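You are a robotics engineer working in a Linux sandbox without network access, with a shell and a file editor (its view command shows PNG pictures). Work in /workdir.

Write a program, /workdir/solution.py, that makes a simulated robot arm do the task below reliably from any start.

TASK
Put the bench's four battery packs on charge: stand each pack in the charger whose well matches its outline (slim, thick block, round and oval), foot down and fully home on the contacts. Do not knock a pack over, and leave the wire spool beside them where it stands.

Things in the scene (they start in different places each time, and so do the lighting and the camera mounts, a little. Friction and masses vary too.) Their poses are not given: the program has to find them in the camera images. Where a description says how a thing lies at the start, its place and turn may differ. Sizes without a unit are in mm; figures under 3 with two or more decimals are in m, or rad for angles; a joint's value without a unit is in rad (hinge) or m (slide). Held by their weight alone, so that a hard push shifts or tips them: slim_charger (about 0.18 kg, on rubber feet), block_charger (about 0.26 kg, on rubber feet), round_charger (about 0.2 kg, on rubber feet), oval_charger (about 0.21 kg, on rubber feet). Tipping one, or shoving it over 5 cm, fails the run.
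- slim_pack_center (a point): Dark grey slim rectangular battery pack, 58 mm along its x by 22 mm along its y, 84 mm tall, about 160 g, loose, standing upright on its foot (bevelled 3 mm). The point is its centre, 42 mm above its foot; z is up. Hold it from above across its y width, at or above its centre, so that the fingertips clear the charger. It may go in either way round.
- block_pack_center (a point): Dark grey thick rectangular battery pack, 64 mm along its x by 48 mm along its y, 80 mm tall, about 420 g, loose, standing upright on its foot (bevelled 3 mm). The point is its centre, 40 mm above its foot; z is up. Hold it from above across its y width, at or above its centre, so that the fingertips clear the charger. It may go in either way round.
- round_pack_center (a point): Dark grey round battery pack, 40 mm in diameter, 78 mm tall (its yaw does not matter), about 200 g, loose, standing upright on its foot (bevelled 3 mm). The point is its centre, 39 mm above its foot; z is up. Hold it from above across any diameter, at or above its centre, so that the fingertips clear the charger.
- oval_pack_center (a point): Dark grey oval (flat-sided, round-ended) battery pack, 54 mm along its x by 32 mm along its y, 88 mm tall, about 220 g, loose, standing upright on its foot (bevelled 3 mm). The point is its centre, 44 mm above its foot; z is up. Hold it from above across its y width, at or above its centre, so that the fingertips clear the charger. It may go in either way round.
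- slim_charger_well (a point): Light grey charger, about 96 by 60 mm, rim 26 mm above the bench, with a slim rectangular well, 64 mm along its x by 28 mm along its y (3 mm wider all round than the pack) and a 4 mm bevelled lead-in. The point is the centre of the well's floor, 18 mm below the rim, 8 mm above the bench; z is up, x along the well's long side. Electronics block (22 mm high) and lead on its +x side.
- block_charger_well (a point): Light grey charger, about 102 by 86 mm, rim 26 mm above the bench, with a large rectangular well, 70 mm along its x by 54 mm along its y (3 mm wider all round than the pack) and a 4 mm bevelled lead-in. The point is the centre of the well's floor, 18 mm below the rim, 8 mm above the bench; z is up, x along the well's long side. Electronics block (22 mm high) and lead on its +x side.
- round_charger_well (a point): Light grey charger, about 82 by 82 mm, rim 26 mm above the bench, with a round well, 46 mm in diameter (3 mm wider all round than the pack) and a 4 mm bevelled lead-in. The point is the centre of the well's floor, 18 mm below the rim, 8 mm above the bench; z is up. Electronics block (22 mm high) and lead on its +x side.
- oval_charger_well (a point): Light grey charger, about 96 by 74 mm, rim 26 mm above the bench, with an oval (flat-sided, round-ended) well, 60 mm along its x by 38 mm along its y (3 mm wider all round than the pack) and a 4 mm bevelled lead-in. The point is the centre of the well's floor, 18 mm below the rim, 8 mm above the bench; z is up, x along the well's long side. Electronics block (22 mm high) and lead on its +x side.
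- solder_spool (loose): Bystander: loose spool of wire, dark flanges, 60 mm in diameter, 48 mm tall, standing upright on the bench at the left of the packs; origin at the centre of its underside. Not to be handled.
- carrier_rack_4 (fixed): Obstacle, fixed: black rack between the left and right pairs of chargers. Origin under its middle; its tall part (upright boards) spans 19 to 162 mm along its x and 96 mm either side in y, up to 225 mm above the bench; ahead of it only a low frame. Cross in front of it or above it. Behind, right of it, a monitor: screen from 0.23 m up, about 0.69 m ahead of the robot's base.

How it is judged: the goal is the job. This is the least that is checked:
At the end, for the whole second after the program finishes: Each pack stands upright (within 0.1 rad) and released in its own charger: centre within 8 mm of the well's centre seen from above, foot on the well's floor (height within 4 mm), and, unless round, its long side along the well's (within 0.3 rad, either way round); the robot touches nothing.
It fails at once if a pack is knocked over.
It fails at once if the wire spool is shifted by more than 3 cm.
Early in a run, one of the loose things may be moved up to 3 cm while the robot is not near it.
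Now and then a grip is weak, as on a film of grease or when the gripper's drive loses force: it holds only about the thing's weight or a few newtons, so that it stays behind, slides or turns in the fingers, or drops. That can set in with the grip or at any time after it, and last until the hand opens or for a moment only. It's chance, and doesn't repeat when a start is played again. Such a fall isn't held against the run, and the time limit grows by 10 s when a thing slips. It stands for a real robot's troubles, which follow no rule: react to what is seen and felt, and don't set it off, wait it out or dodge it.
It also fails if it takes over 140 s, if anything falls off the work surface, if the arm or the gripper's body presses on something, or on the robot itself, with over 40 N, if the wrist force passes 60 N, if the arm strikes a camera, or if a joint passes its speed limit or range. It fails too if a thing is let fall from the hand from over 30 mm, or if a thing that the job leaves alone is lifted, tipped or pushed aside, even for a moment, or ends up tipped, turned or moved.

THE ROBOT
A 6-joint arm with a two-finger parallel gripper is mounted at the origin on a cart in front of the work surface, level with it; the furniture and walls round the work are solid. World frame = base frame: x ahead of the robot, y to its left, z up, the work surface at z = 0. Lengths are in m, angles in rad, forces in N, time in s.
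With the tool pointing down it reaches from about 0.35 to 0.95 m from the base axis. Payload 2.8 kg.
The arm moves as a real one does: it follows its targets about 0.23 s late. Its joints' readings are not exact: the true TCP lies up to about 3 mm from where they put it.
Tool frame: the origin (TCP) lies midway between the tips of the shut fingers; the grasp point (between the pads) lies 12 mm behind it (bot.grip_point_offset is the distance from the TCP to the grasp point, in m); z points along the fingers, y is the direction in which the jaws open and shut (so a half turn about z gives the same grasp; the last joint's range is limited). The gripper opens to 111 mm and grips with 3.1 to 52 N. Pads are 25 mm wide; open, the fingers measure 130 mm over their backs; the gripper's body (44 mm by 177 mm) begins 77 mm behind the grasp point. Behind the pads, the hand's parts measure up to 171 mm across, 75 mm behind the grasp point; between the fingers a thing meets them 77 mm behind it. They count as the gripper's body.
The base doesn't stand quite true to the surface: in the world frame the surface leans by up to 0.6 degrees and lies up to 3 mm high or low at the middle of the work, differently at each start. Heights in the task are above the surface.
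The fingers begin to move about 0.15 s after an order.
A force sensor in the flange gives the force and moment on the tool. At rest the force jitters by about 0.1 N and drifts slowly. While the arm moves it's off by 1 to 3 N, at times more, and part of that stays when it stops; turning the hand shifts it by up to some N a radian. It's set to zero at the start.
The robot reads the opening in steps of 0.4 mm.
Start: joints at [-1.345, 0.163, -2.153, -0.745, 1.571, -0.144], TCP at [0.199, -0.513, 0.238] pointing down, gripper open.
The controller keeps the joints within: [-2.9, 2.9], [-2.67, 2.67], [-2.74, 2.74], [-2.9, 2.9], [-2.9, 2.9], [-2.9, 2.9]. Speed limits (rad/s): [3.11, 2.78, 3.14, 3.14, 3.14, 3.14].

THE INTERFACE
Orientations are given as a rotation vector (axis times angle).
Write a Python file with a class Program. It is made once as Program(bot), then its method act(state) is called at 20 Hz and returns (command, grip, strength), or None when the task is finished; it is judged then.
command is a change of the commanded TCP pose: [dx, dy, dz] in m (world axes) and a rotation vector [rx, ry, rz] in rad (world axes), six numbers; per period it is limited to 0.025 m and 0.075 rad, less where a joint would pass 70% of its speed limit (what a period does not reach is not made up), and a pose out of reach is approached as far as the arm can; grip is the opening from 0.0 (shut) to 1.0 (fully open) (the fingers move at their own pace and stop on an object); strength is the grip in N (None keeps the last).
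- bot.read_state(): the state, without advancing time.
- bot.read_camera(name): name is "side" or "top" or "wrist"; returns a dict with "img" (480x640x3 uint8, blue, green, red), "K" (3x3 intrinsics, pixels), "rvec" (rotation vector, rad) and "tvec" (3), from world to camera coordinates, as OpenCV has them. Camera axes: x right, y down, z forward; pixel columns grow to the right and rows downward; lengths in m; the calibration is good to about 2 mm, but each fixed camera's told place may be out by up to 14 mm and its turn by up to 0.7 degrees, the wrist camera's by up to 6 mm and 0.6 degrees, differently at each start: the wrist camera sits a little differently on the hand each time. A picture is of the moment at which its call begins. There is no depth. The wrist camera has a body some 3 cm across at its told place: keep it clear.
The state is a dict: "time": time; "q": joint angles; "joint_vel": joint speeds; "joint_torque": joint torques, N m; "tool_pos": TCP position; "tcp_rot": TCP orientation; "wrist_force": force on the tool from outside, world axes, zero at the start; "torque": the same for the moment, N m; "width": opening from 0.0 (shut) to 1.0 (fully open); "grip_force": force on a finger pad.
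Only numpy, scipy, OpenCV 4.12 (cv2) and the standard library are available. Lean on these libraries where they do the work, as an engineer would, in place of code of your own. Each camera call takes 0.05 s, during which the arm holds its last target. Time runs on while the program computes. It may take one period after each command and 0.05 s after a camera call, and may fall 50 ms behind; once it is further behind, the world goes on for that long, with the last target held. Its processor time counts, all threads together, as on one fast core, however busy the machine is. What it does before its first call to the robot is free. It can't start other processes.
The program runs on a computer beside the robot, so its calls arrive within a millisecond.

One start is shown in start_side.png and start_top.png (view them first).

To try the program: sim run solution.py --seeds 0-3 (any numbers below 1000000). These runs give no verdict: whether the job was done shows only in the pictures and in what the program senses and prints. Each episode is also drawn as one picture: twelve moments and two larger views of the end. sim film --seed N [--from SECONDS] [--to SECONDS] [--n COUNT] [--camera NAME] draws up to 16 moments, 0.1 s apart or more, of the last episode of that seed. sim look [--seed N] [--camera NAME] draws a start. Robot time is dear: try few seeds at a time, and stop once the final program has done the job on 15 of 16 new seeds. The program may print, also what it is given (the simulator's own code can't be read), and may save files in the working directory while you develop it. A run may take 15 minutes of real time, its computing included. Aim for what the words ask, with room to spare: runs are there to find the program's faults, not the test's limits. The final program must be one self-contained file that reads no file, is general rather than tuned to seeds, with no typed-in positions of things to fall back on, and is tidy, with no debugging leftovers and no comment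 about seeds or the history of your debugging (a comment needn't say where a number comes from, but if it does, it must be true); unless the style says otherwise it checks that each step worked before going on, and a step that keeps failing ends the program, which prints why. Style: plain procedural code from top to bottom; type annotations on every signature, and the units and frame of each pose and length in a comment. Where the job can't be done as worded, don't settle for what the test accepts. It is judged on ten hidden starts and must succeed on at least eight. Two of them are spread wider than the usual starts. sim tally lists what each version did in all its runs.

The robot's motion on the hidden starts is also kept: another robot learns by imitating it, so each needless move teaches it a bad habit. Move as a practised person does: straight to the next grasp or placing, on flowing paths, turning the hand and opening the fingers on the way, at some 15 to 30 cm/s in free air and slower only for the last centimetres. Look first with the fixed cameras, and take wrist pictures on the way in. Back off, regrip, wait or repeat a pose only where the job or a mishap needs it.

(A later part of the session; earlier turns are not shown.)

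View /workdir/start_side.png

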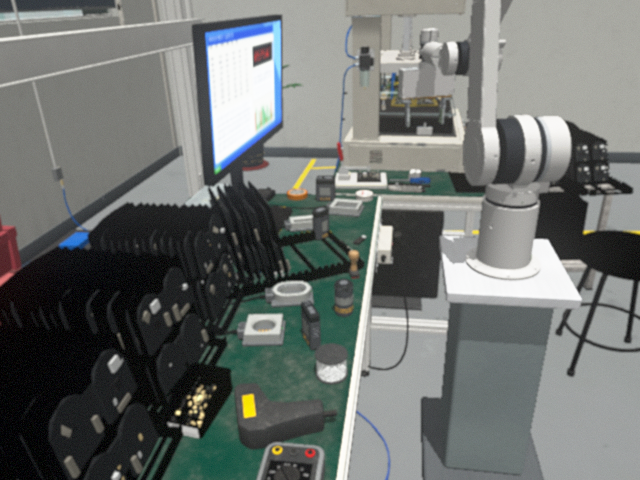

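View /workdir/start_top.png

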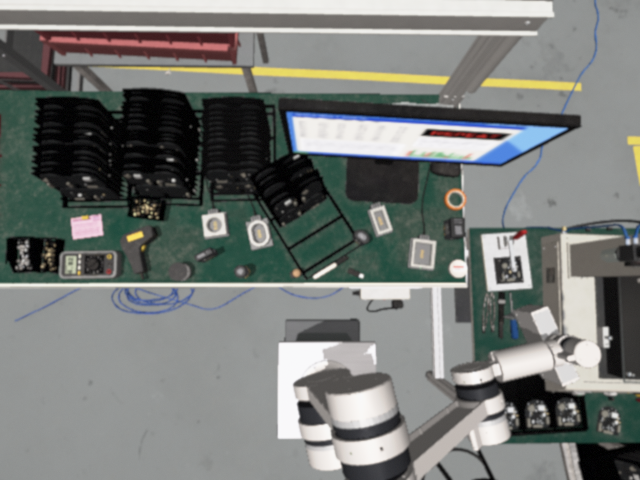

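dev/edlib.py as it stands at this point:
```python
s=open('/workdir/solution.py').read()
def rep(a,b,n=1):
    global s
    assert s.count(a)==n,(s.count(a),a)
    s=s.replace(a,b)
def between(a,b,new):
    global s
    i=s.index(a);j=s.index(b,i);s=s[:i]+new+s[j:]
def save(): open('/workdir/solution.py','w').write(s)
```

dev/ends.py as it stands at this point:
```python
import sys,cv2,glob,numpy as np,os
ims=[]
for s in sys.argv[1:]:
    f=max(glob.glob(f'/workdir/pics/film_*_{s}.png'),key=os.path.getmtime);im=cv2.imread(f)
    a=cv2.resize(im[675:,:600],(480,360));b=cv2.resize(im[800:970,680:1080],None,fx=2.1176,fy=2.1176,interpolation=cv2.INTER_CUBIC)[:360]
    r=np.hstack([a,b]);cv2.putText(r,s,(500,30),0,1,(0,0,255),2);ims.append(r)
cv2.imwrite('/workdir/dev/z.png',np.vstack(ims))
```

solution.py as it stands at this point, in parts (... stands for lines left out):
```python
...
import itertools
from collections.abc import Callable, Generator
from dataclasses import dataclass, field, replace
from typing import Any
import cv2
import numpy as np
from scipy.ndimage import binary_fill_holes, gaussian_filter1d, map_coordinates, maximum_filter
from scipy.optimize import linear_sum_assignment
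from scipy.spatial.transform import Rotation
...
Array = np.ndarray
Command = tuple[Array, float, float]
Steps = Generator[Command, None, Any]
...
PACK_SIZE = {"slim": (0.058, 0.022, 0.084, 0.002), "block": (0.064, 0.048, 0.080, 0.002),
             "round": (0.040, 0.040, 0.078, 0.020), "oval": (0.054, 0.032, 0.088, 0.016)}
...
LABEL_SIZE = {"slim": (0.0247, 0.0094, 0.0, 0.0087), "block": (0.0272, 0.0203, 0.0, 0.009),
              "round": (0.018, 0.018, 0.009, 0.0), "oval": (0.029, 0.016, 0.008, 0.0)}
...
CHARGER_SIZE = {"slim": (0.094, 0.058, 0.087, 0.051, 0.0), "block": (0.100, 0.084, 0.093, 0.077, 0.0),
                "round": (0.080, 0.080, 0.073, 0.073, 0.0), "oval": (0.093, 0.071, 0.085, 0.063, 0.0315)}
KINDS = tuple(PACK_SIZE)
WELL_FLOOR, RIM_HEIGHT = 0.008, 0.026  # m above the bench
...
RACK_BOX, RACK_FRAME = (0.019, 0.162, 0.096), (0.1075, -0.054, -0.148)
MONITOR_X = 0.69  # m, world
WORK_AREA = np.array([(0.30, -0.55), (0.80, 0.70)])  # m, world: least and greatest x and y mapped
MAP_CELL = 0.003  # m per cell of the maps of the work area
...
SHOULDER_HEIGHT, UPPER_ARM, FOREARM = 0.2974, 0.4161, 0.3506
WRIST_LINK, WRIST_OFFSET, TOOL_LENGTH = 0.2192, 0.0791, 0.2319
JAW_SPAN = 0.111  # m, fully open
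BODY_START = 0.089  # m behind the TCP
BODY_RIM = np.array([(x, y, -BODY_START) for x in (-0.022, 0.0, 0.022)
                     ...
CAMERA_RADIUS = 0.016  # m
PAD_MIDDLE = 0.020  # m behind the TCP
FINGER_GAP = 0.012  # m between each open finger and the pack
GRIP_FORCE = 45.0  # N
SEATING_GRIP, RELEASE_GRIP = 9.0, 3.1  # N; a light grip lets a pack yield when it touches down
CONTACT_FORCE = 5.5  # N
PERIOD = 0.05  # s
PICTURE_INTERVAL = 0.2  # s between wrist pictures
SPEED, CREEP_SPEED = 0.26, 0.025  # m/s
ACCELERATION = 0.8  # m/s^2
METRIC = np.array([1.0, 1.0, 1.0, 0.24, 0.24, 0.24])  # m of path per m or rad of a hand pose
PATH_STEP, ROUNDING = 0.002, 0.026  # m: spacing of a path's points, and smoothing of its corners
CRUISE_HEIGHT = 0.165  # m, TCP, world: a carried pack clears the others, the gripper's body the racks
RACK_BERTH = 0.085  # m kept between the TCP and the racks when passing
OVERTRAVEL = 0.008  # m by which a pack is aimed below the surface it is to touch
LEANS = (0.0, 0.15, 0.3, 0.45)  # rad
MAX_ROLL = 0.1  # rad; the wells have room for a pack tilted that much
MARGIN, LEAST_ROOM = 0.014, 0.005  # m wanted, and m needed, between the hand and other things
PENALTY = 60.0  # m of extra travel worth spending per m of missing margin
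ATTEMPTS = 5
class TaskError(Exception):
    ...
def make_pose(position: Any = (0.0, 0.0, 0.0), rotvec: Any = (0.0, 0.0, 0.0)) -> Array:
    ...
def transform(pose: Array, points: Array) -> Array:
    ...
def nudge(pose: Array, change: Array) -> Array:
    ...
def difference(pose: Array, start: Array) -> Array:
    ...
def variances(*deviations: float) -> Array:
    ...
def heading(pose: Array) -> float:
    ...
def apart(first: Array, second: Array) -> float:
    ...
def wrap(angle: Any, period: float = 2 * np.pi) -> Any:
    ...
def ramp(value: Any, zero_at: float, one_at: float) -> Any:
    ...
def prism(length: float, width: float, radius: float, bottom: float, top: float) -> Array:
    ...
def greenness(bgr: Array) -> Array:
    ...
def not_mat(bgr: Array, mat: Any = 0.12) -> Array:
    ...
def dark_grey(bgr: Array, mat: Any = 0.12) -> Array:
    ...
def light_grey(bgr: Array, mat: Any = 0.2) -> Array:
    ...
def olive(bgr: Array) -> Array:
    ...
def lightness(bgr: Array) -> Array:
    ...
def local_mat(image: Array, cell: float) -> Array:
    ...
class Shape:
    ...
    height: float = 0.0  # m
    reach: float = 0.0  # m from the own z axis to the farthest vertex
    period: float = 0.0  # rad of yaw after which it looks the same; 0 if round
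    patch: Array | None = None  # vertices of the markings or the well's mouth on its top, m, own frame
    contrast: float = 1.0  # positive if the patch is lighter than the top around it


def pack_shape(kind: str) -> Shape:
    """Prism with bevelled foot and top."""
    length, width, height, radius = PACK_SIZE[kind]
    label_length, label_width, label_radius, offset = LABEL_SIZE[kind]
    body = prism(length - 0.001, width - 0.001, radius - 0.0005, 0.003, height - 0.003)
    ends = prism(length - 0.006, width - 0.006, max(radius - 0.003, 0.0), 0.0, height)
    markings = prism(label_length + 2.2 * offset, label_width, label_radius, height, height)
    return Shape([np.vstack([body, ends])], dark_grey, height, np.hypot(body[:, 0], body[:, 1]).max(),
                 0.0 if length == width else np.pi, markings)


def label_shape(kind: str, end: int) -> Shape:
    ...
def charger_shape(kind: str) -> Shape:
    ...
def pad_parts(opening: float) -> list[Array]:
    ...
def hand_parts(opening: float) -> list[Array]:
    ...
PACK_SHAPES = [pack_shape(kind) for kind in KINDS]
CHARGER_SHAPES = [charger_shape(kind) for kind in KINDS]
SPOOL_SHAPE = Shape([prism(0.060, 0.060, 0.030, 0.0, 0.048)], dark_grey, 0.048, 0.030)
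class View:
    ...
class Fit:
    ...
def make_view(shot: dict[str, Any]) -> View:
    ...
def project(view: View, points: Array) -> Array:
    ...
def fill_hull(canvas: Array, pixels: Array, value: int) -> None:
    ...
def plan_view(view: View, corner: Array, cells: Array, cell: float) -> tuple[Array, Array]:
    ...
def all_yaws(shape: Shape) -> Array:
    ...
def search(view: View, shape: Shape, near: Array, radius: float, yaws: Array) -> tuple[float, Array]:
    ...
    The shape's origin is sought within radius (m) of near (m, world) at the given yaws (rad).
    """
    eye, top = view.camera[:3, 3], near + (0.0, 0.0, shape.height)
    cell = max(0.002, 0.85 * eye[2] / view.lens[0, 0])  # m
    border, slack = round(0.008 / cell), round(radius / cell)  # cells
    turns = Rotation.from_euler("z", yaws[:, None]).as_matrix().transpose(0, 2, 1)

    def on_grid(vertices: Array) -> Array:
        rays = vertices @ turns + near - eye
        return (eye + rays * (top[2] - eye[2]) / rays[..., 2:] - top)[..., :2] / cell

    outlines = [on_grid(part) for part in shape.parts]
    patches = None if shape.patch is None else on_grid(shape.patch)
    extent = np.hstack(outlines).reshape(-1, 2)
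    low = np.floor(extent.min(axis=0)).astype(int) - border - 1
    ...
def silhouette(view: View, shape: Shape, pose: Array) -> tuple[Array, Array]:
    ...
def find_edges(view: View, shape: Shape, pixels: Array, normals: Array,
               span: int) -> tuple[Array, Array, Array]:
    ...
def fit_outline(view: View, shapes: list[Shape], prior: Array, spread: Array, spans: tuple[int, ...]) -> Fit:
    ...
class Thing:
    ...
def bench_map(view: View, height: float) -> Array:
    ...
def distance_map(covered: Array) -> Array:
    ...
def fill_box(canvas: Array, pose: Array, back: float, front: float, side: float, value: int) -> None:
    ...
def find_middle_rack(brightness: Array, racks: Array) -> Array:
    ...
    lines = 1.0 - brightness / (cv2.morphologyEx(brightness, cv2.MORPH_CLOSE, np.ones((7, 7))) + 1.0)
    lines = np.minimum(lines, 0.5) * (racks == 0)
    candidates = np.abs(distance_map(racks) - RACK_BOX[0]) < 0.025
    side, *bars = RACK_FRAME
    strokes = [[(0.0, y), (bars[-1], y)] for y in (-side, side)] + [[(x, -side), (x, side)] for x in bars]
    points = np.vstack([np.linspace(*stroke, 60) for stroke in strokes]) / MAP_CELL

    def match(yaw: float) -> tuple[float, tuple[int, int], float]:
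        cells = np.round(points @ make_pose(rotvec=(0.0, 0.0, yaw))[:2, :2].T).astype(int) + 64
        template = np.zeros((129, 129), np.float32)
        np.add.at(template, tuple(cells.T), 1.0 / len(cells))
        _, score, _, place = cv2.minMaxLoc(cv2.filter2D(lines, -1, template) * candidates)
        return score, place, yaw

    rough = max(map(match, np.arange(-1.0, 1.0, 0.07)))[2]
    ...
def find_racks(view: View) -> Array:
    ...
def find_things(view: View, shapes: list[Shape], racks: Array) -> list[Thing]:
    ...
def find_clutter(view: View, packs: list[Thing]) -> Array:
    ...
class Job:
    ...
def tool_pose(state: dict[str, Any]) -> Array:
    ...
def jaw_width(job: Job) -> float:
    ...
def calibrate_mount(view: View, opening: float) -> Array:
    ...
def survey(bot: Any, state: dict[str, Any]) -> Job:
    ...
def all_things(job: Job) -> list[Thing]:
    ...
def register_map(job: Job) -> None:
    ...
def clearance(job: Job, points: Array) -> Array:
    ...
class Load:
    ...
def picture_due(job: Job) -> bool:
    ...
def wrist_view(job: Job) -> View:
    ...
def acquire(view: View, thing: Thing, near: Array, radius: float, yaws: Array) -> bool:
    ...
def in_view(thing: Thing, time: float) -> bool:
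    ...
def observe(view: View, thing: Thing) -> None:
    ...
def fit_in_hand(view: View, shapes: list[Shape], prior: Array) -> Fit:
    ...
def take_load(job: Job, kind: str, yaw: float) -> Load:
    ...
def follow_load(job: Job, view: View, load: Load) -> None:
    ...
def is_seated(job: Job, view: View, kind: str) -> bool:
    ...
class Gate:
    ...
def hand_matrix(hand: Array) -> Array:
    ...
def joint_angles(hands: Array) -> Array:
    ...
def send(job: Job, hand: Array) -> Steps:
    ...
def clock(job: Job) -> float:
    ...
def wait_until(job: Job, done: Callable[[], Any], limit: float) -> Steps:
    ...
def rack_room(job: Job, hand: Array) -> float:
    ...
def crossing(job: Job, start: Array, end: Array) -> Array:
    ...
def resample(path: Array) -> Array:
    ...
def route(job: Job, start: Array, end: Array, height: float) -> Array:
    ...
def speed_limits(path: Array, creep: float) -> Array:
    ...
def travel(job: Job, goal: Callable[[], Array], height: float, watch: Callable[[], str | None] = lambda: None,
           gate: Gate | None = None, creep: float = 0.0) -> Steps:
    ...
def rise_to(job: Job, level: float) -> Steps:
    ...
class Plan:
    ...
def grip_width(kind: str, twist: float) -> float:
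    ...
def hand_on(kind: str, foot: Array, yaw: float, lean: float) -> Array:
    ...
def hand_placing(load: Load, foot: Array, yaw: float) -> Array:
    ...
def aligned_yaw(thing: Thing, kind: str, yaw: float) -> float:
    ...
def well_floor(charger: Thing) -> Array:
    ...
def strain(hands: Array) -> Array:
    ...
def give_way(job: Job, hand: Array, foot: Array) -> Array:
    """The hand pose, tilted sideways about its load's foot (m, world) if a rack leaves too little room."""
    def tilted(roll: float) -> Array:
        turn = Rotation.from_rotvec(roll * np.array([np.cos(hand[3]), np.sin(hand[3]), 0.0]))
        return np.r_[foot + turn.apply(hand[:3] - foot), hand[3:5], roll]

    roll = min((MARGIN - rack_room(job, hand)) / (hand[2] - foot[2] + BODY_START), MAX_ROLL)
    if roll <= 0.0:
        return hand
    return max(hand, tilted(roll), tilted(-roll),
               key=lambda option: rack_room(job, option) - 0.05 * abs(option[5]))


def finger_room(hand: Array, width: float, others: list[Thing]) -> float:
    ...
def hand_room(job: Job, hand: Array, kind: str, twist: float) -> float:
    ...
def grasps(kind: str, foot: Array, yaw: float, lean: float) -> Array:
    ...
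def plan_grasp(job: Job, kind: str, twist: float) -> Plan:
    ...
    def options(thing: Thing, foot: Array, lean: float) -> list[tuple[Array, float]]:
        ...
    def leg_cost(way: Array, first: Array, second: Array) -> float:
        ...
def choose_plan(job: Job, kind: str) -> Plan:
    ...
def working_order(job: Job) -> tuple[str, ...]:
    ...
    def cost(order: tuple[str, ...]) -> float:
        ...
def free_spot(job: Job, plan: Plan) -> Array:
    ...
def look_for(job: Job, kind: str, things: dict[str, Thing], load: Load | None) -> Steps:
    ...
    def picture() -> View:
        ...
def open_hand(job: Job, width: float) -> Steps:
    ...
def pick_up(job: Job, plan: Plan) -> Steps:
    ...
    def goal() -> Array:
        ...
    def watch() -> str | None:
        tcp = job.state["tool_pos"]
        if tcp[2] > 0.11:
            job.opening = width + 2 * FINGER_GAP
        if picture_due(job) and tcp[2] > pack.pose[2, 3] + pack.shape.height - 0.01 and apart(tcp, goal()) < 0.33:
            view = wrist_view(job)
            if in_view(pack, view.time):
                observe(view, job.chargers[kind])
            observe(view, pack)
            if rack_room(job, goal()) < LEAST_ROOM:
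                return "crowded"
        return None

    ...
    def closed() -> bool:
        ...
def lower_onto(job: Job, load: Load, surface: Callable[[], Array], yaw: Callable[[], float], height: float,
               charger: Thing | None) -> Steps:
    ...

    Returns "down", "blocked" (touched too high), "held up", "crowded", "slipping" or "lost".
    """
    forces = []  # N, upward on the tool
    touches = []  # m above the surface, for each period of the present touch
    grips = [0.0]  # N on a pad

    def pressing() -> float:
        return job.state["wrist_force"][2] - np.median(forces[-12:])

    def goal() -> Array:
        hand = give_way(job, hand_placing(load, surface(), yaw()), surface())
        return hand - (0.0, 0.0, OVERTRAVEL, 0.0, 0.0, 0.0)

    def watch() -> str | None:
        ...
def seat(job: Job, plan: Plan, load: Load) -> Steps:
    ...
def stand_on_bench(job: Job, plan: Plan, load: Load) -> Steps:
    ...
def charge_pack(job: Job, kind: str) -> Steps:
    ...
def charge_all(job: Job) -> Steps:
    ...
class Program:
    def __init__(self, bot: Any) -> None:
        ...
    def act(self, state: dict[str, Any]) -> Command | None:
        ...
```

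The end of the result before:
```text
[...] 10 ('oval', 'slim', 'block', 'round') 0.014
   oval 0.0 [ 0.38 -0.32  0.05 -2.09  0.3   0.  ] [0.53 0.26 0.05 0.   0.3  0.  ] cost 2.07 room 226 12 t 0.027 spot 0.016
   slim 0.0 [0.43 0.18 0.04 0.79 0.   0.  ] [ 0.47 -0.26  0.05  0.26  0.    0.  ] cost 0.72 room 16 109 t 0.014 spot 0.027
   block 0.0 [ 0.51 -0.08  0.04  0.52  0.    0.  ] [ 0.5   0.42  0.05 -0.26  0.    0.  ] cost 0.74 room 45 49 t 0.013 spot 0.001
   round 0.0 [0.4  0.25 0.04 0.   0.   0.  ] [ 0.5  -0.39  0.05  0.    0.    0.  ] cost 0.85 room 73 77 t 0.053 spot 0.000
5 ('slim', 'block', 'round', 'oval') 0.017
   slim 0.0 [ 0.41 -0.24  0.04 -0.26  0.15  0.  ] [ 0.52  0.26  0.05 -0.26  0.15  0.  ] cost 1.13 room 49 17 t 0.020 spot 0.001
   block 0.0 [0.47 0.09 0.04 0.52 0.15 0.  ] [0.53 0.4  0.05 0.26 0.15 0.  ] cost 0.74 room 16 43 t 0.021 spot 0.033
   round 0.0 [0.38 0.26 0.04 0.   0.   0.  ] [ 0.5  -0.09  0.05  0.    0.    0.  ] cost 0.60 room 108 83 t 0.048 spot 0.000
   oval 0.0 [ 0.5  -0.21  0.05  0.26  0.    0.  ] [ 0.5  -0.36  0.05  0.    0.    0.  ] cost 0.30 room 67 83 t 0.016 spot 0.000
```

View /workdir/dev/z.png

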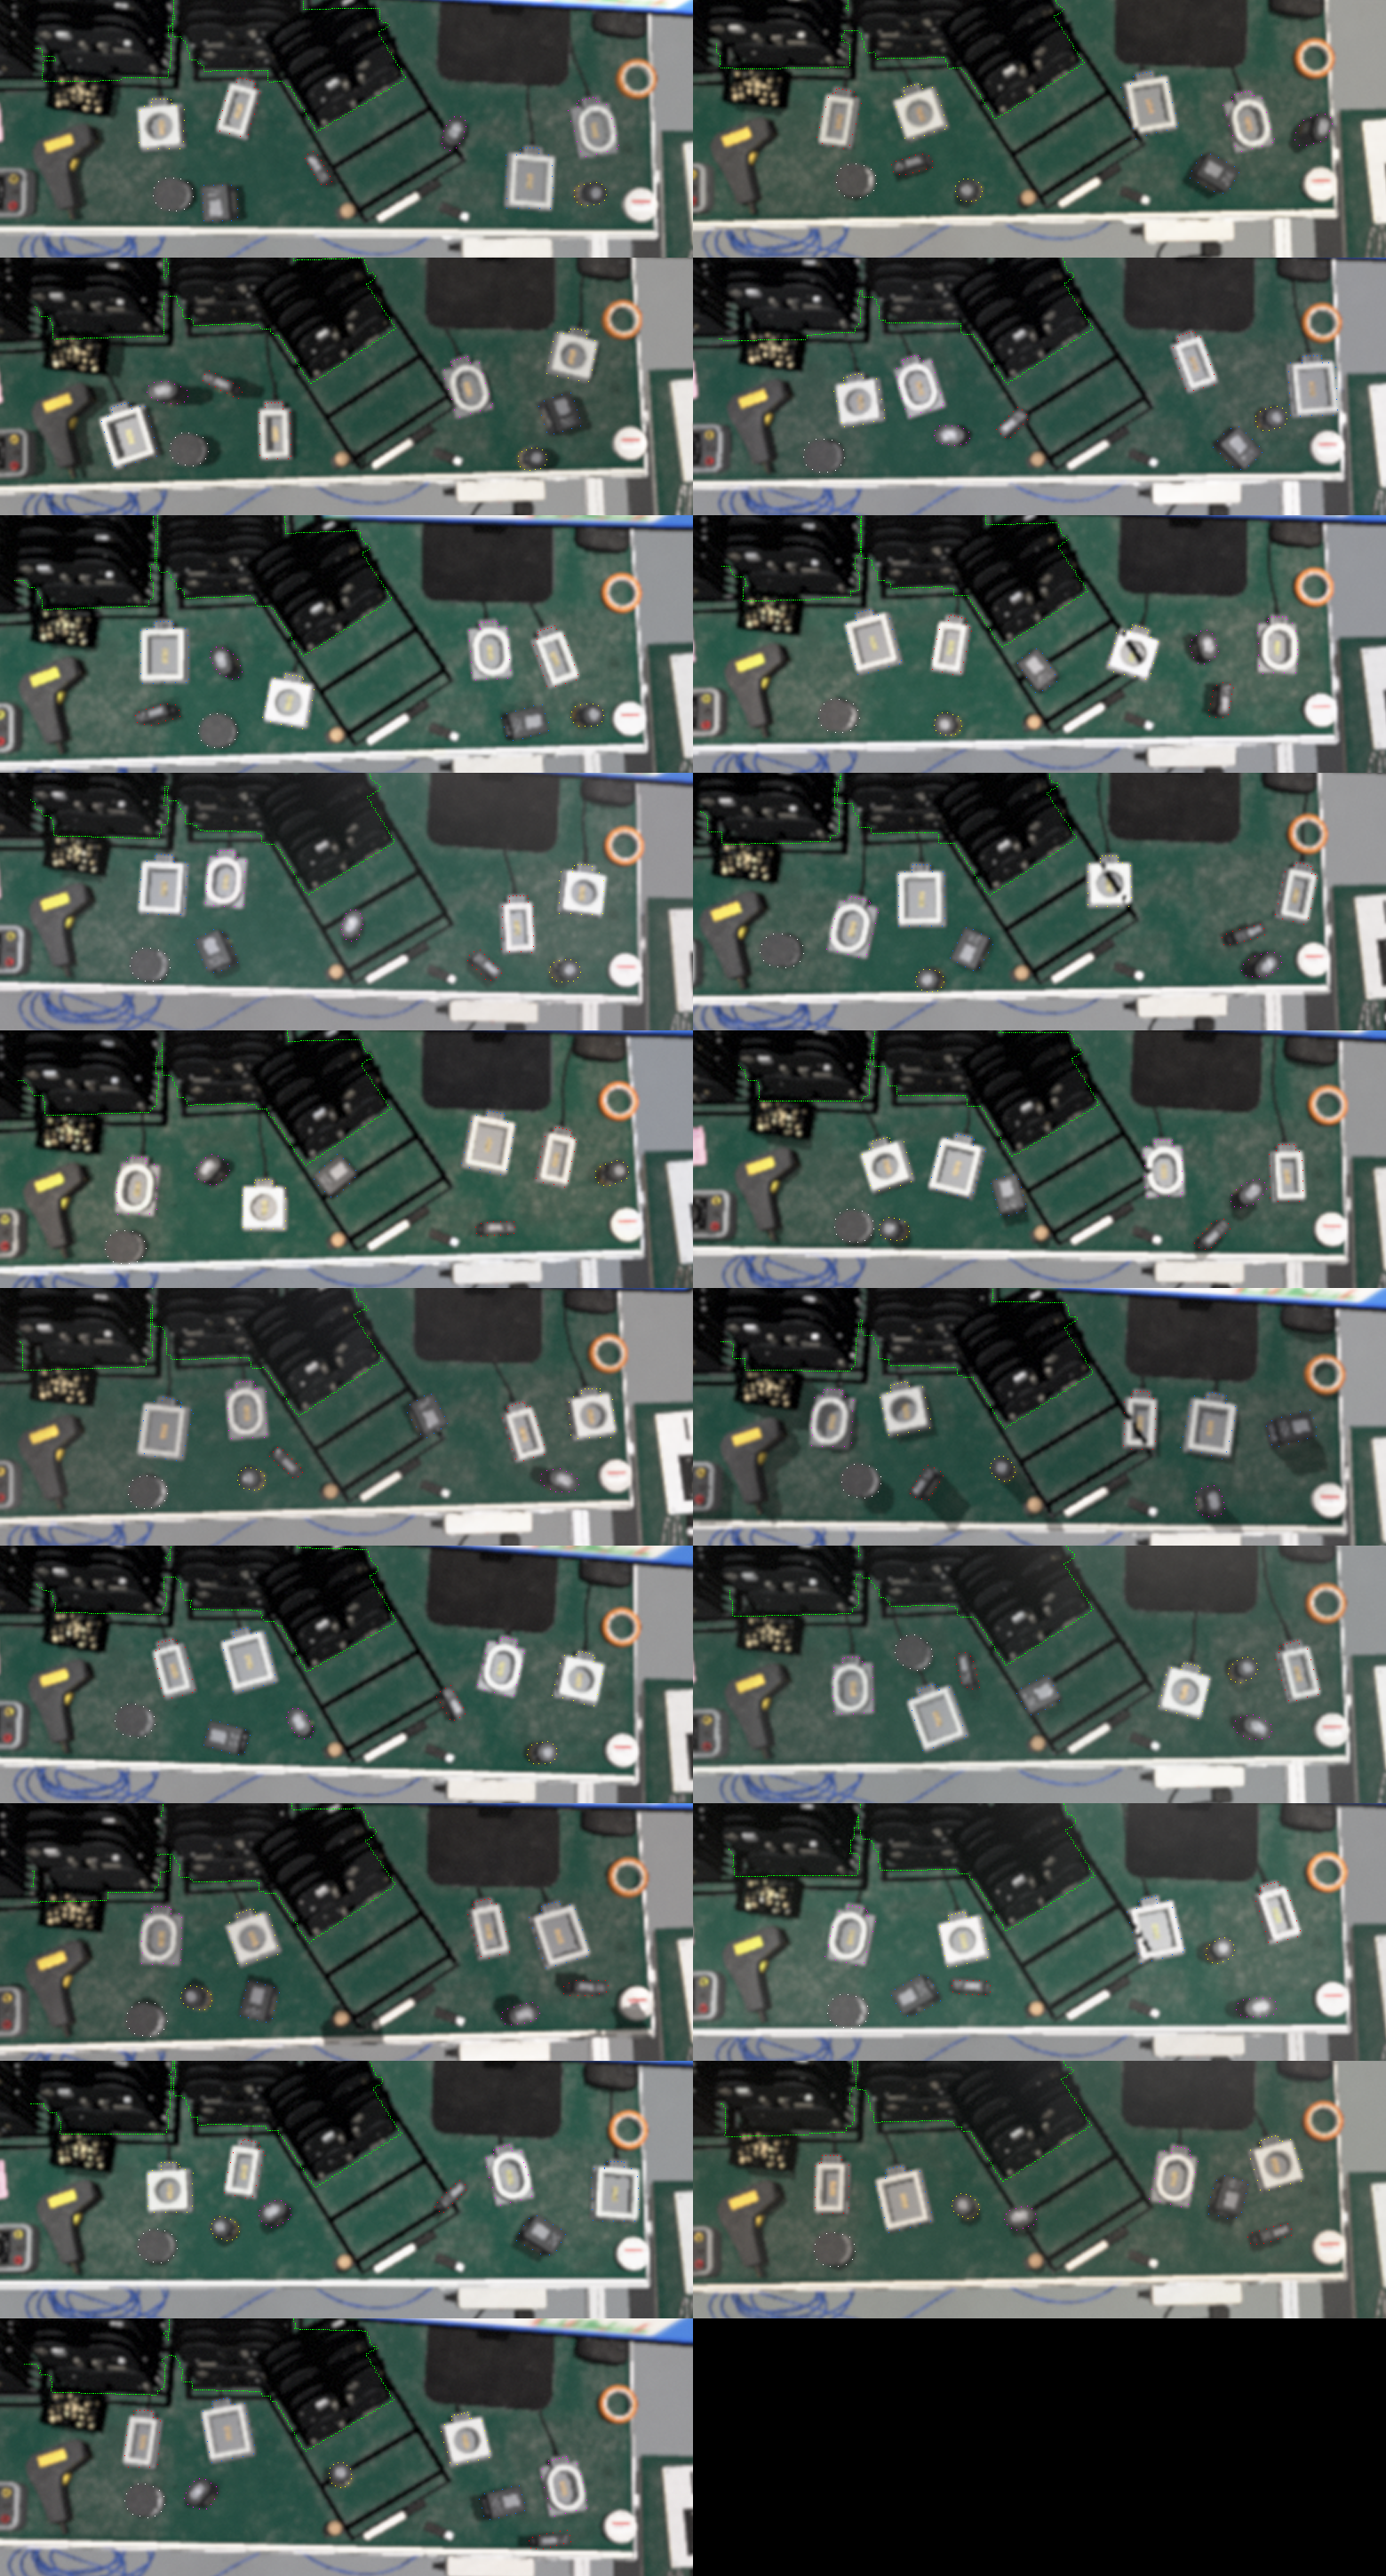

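```bash
cd /workdir && cat > dev/ed9.py <<'E'
from edlib import *
rep('''        if picture_due(job) and tcp[2] > pack.pose[2, 3] + pack.shape.height - 0.01 and apart(tcp, goal()) < 0.33:
''','''        above_pack = tcp[2] > pack.pose[2, 3] + pack.shape.height - 0.01
        if picture_due(job) and above_pack and apart(tcp, goal()) < 0.33:
''')
rep('''        tcp = job.state["tool_pos"]
''','''        tcp = job.state["tool_pos"]  # m, world
''')
rep('''    def tilted(roll: float) -> Array:
''','''    def tilted(roll: float) -> Array:
        """The hand pose at a roll in rad."""
''')
rep('''    def match(yaw: float) -> tuple[float, tuple[int, int], float]:
''','''    def match(yaw: float) -> tuple[float, tuple[int, int], float]:
        """Score and map cell (column, row) of the best match at a yaw (rad, world), and that yaw."""
''')
rep('''    def on_grid(vertices: Array) -> Array:
''','''    def on_grid(vertices: Array) -> Array:
        """Cells of the plan view in which vertices (m, own frame) appear, at each yaw."""
''')
rep('''    def pressing() -> float:
''','''    def pressing() -> float:
        """Force (N) with which the load presses down."""
''')
rep('''def pack_shape(kind: str) -> Shape:''','''def pack_shape(kind: str) -> Shape:''')
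save()
E
cd dev; python3 ed9.py; cd ..; sim run solution.py --seeds 200-205; python3 dev/ends.py 200 201 202 203 204 205
```

View /workdir/dev/z.png

```text
seed 200: ran (30.62 s, 0.72 s of it while the program computed)
  peaks (forces smoothed over 0.04 s; joint_speed as a share of its limit): {'wrist_N': 19.32, 'joint_speed': 0.43}
  printed:
    All four packs are on charge.
seed 201: ran (32.7 s, 1.0 s of it while the program computed)
  peaks (forces smoothed over 0.04 s; joint_speed as a share of its limit): {'wrist_N': 20.73, 'joint_speed': 0.38}
  printed:
    All four packs are on charge.
seed 202: ran (31.79 s, 0.69 s of it while the program computed)
  peaks (forces smoothed over 0.04 s; joint_speed as a share of its limit): {'wrist_N': 16.01, 'joint_speed': 0.39}
  printed:
    All four packs are on charge.
seed 203: ran (33.09 s, 1.34 s of it while the program computed)
  peaks (forces smoothed over 0.04 s; joint_speed as a share of its limit): {'wrist_N': 19.08, 'joint_speed': 0.36}
  printed:
    All four packs are on charge.
seed 204: ran (49.97 s, 0.92 s of it while the program computed)
  peaks (forces smoothed over 0.04 s; joint_speed as a share of its limit): {'wrist_N': 15.98, 'joint_speed': 0.41}
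  printed:
    slim pack: missed, looking for it
    slim pack: in a tight spot, standing it on the bench for a new grip
    slim pack: lost, looking for it
    slim pack: in a tight spot, standing it on the bench for a new grip
    oval pack: in a tight spot, standing it on the bench for a new grip
    All four packs are on charge.
seed 205: ran (39.11 s, 0.71 s of it while the program computed)
  peaks (forces smoothed over 0.04 s; joint_speed as a share of its limit): {'wrist_N': 15.17, 'joint_speed': 0.37}
  printed:
    block pack: lost, looking for it
    block pack: lost, looking for it
    All four packs are on charge.
seed 200 drawn, picture: /workdir/pics/film_53_200.png
seed 201 drawn, picture: /workdir/pics/film_53_201.png
seed 202 drawn, picture: /workdir/pics/film_53_202.png
seed 203 drawn, picture: /workdir/pics/film_53_203.png
seed 204 drawn, picture: /workdir/pics/film_53_204.png
seed 205 drawn, picture: /workdir/pics/film_53_205.png
6 run
```

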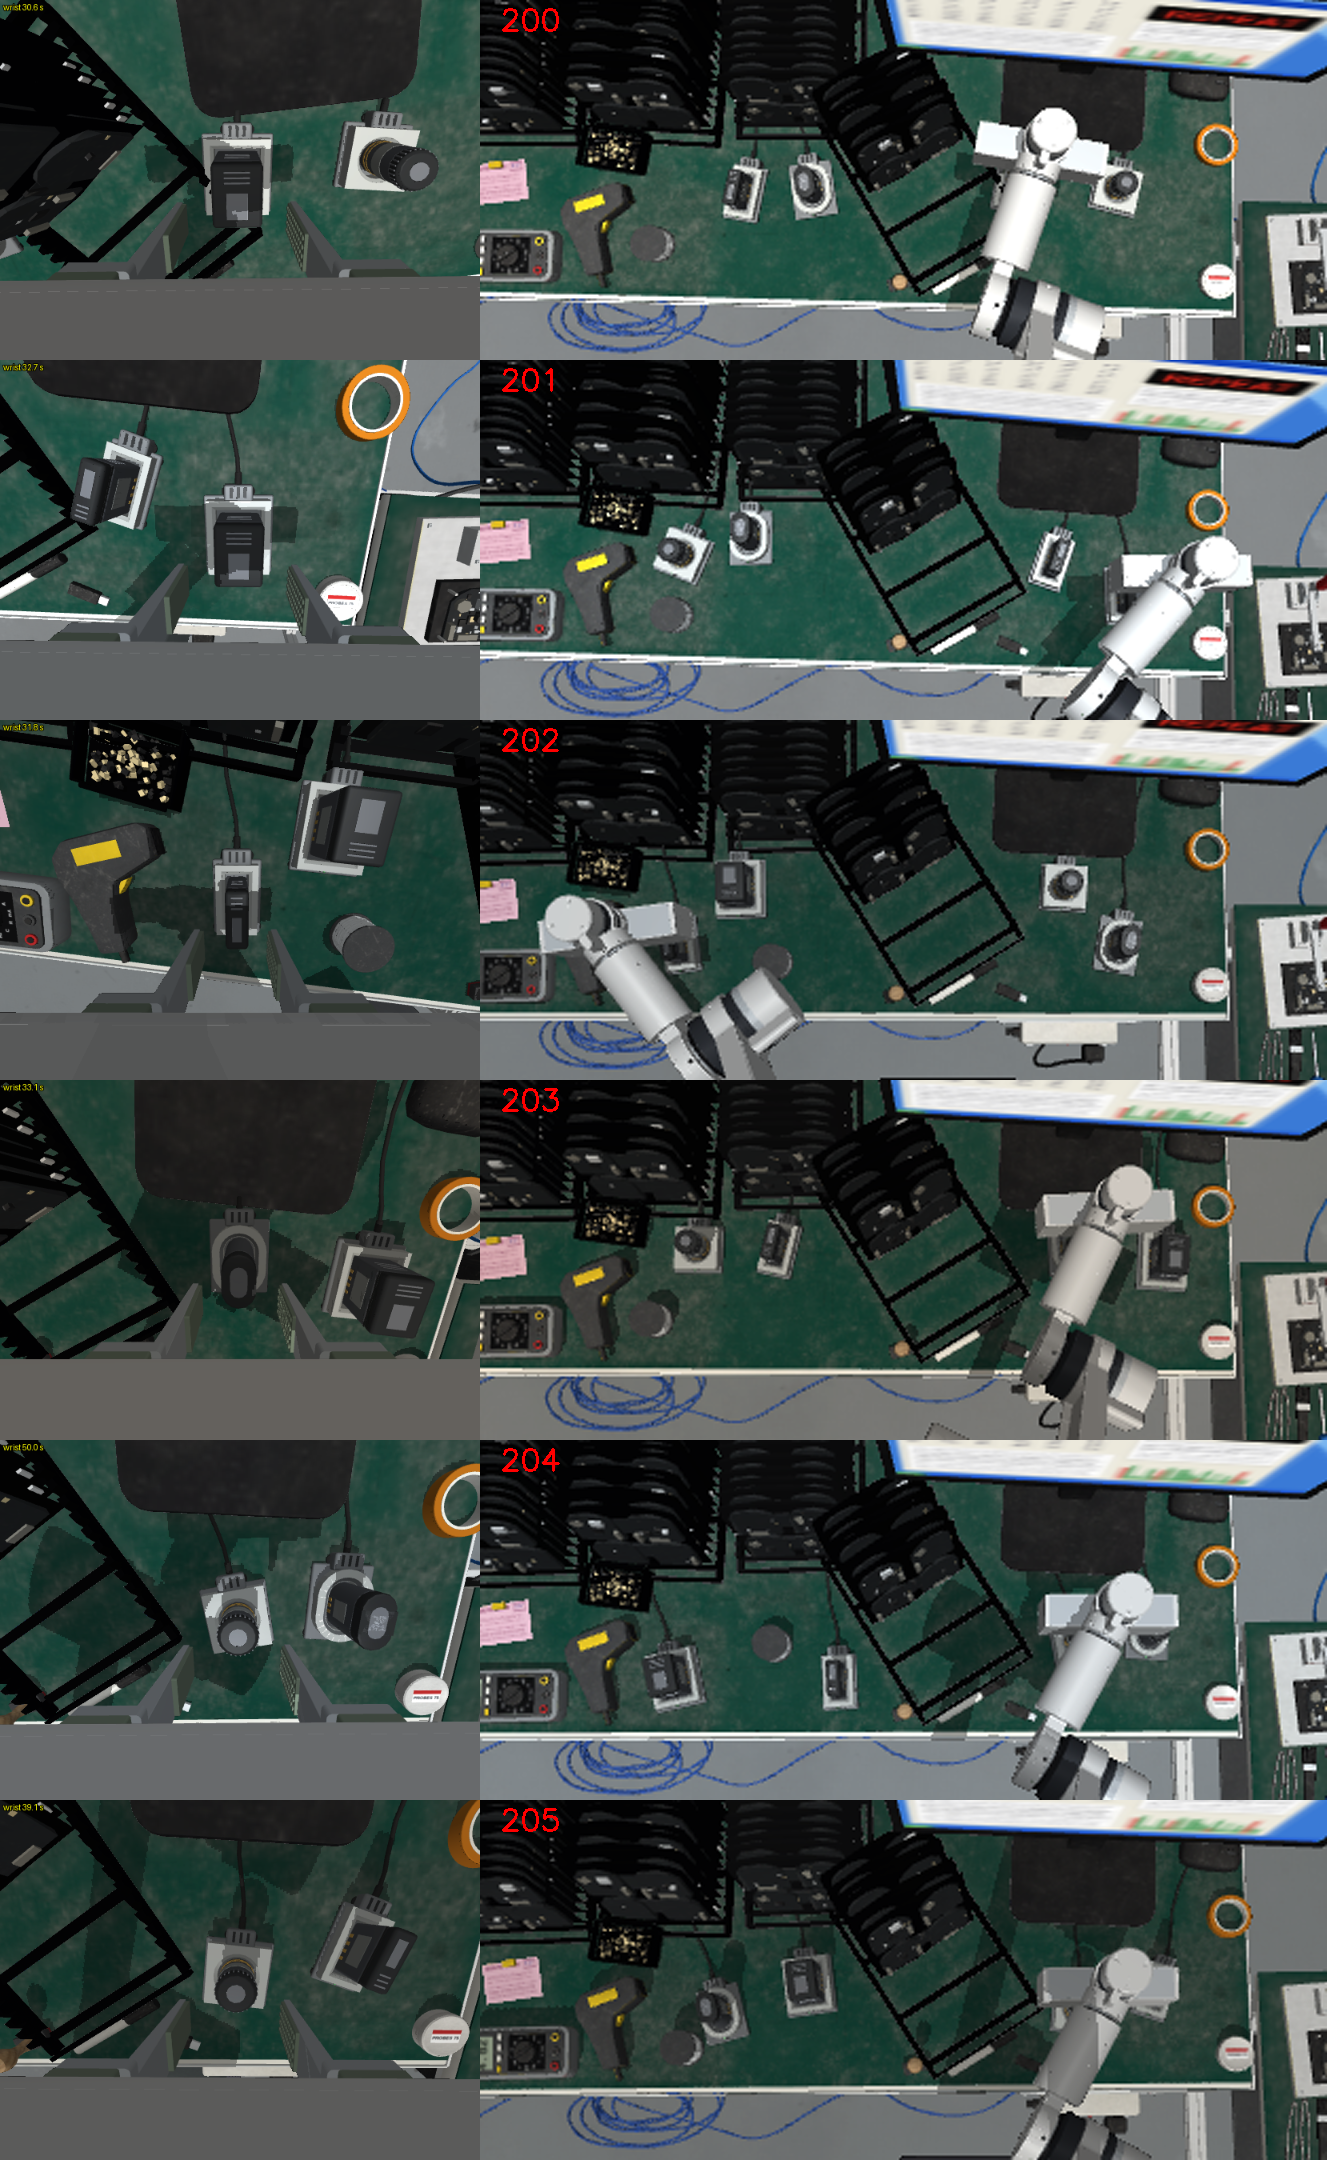

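```bash
cd /workdir && sim film --seed 204 --camera wrist --from 8 --to 20 --n 16; sim film --seed 205 --camera wrist --from 1 --to 39 --n 16; ls -t pics | head -3
```

View /workdir/pics/film_53_204.png

```text
picture: /workdir/pics/part_3_204.png
picture: /workdir/pics/part_4_205.png
part_4_205.png
part_3_204.png
film_53_205.png
```

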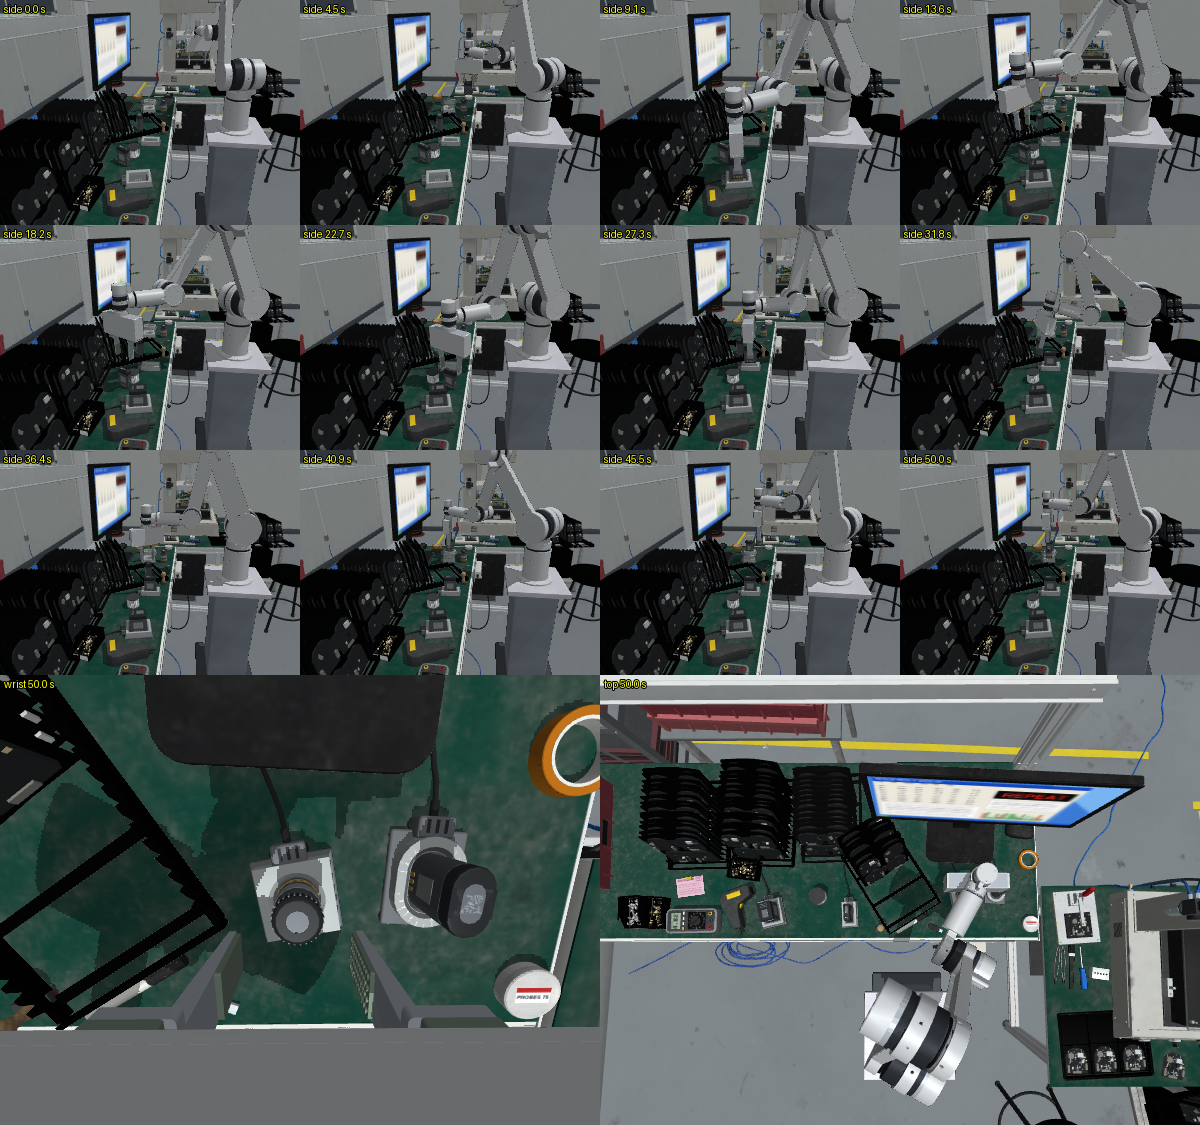

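View /workdir/pics/part_3_204.png

View /workdir/pics/part_4_205.png

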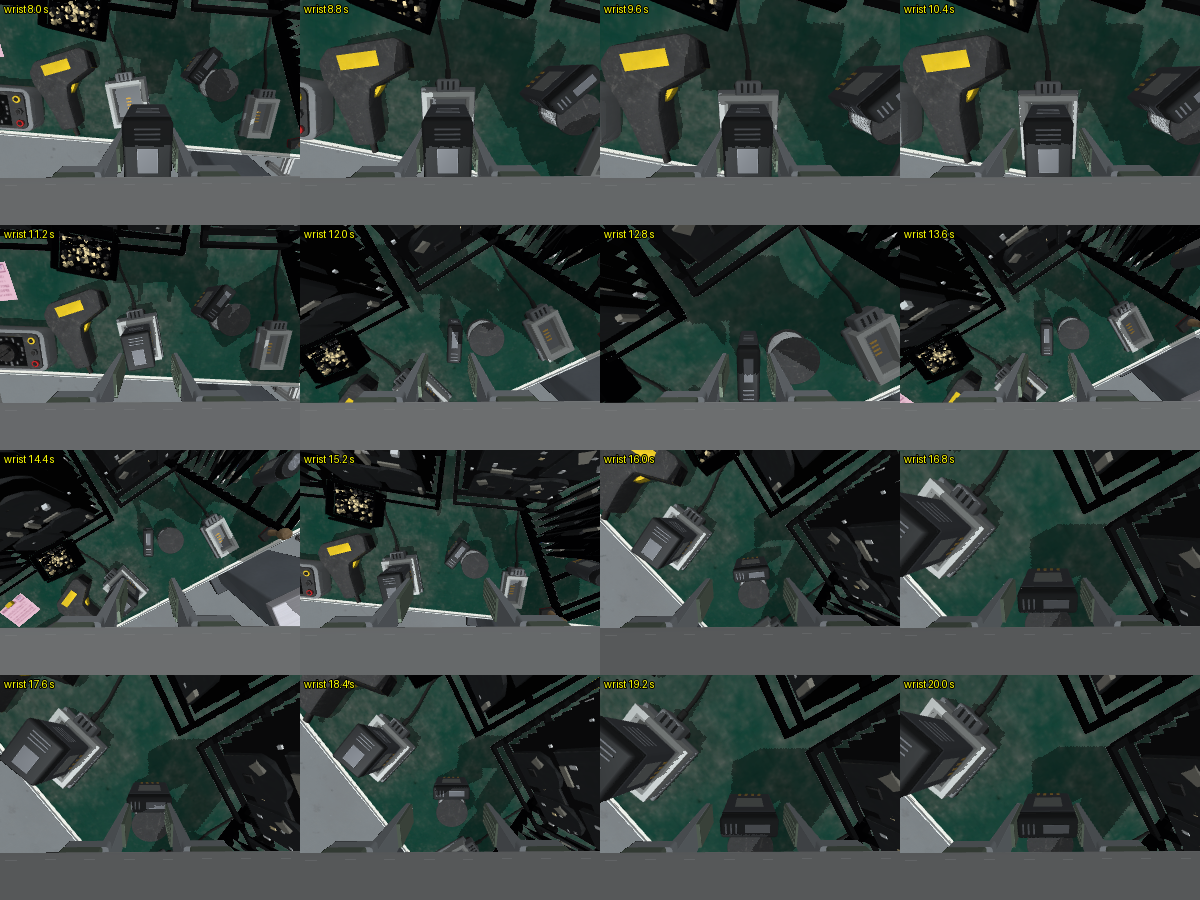

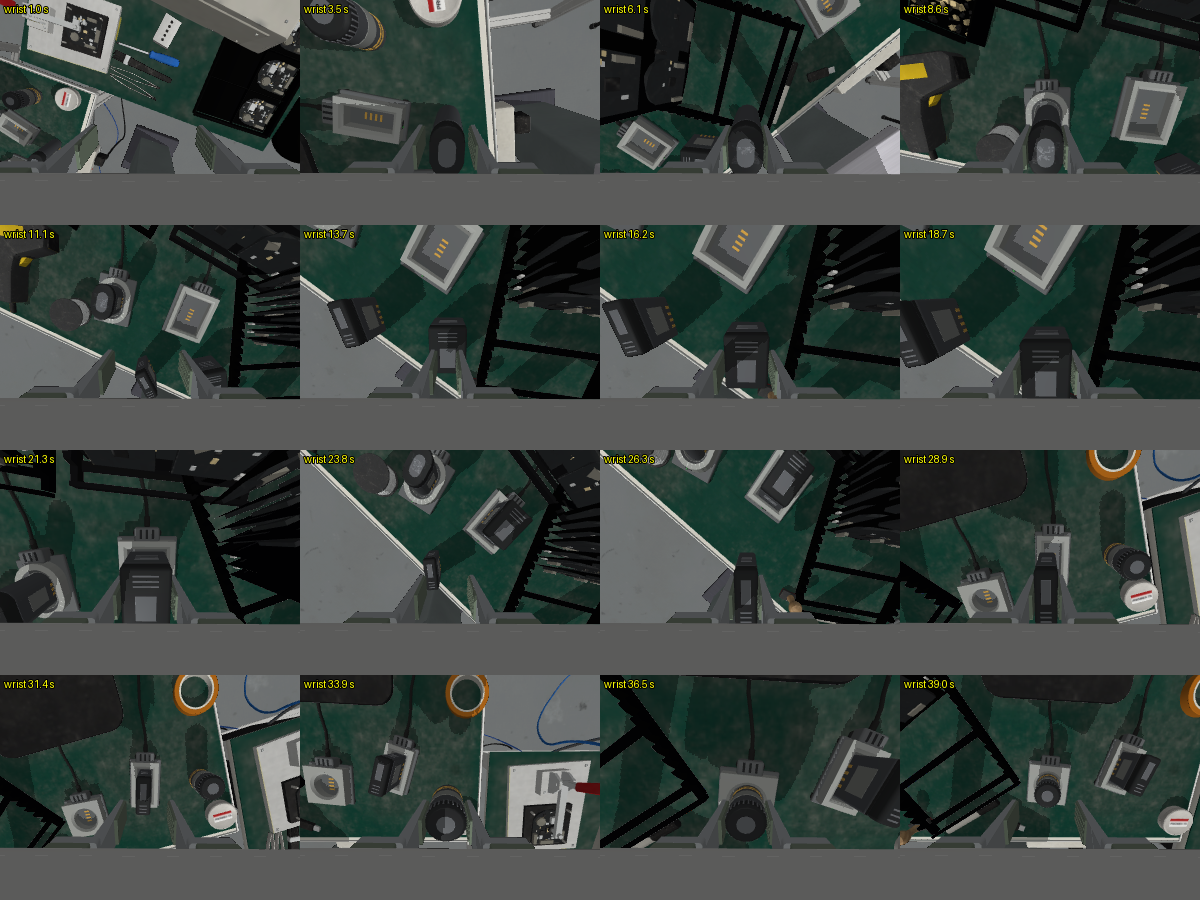

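```bash
cd /workdir && sim film --seed 204 --camera wrist --from 11.9 --to 13.6 --n 16; sim tally | tail -2; cp $(ls -t pics/part*_204.png | head -1) dev/z.png; sim look --seed 204 --camera top
```

View /workdir/dev/z.png

```text
picture: /workdir/pics/part_5_204.png
version 15, solution.py: 4 runs, on seeds 100-103; peak wrist force 18 N, highest fall 0 mm, largest shift of a thing to be left alone 0 mm
version 16, solution.py as it stands: 6 runs, on seeds 200-205; peak wrist force 21 N, highest fall 0 mm, largest shift of a thing to be left alone 3 mm
picture: /workdir/pics/look_3.png
```

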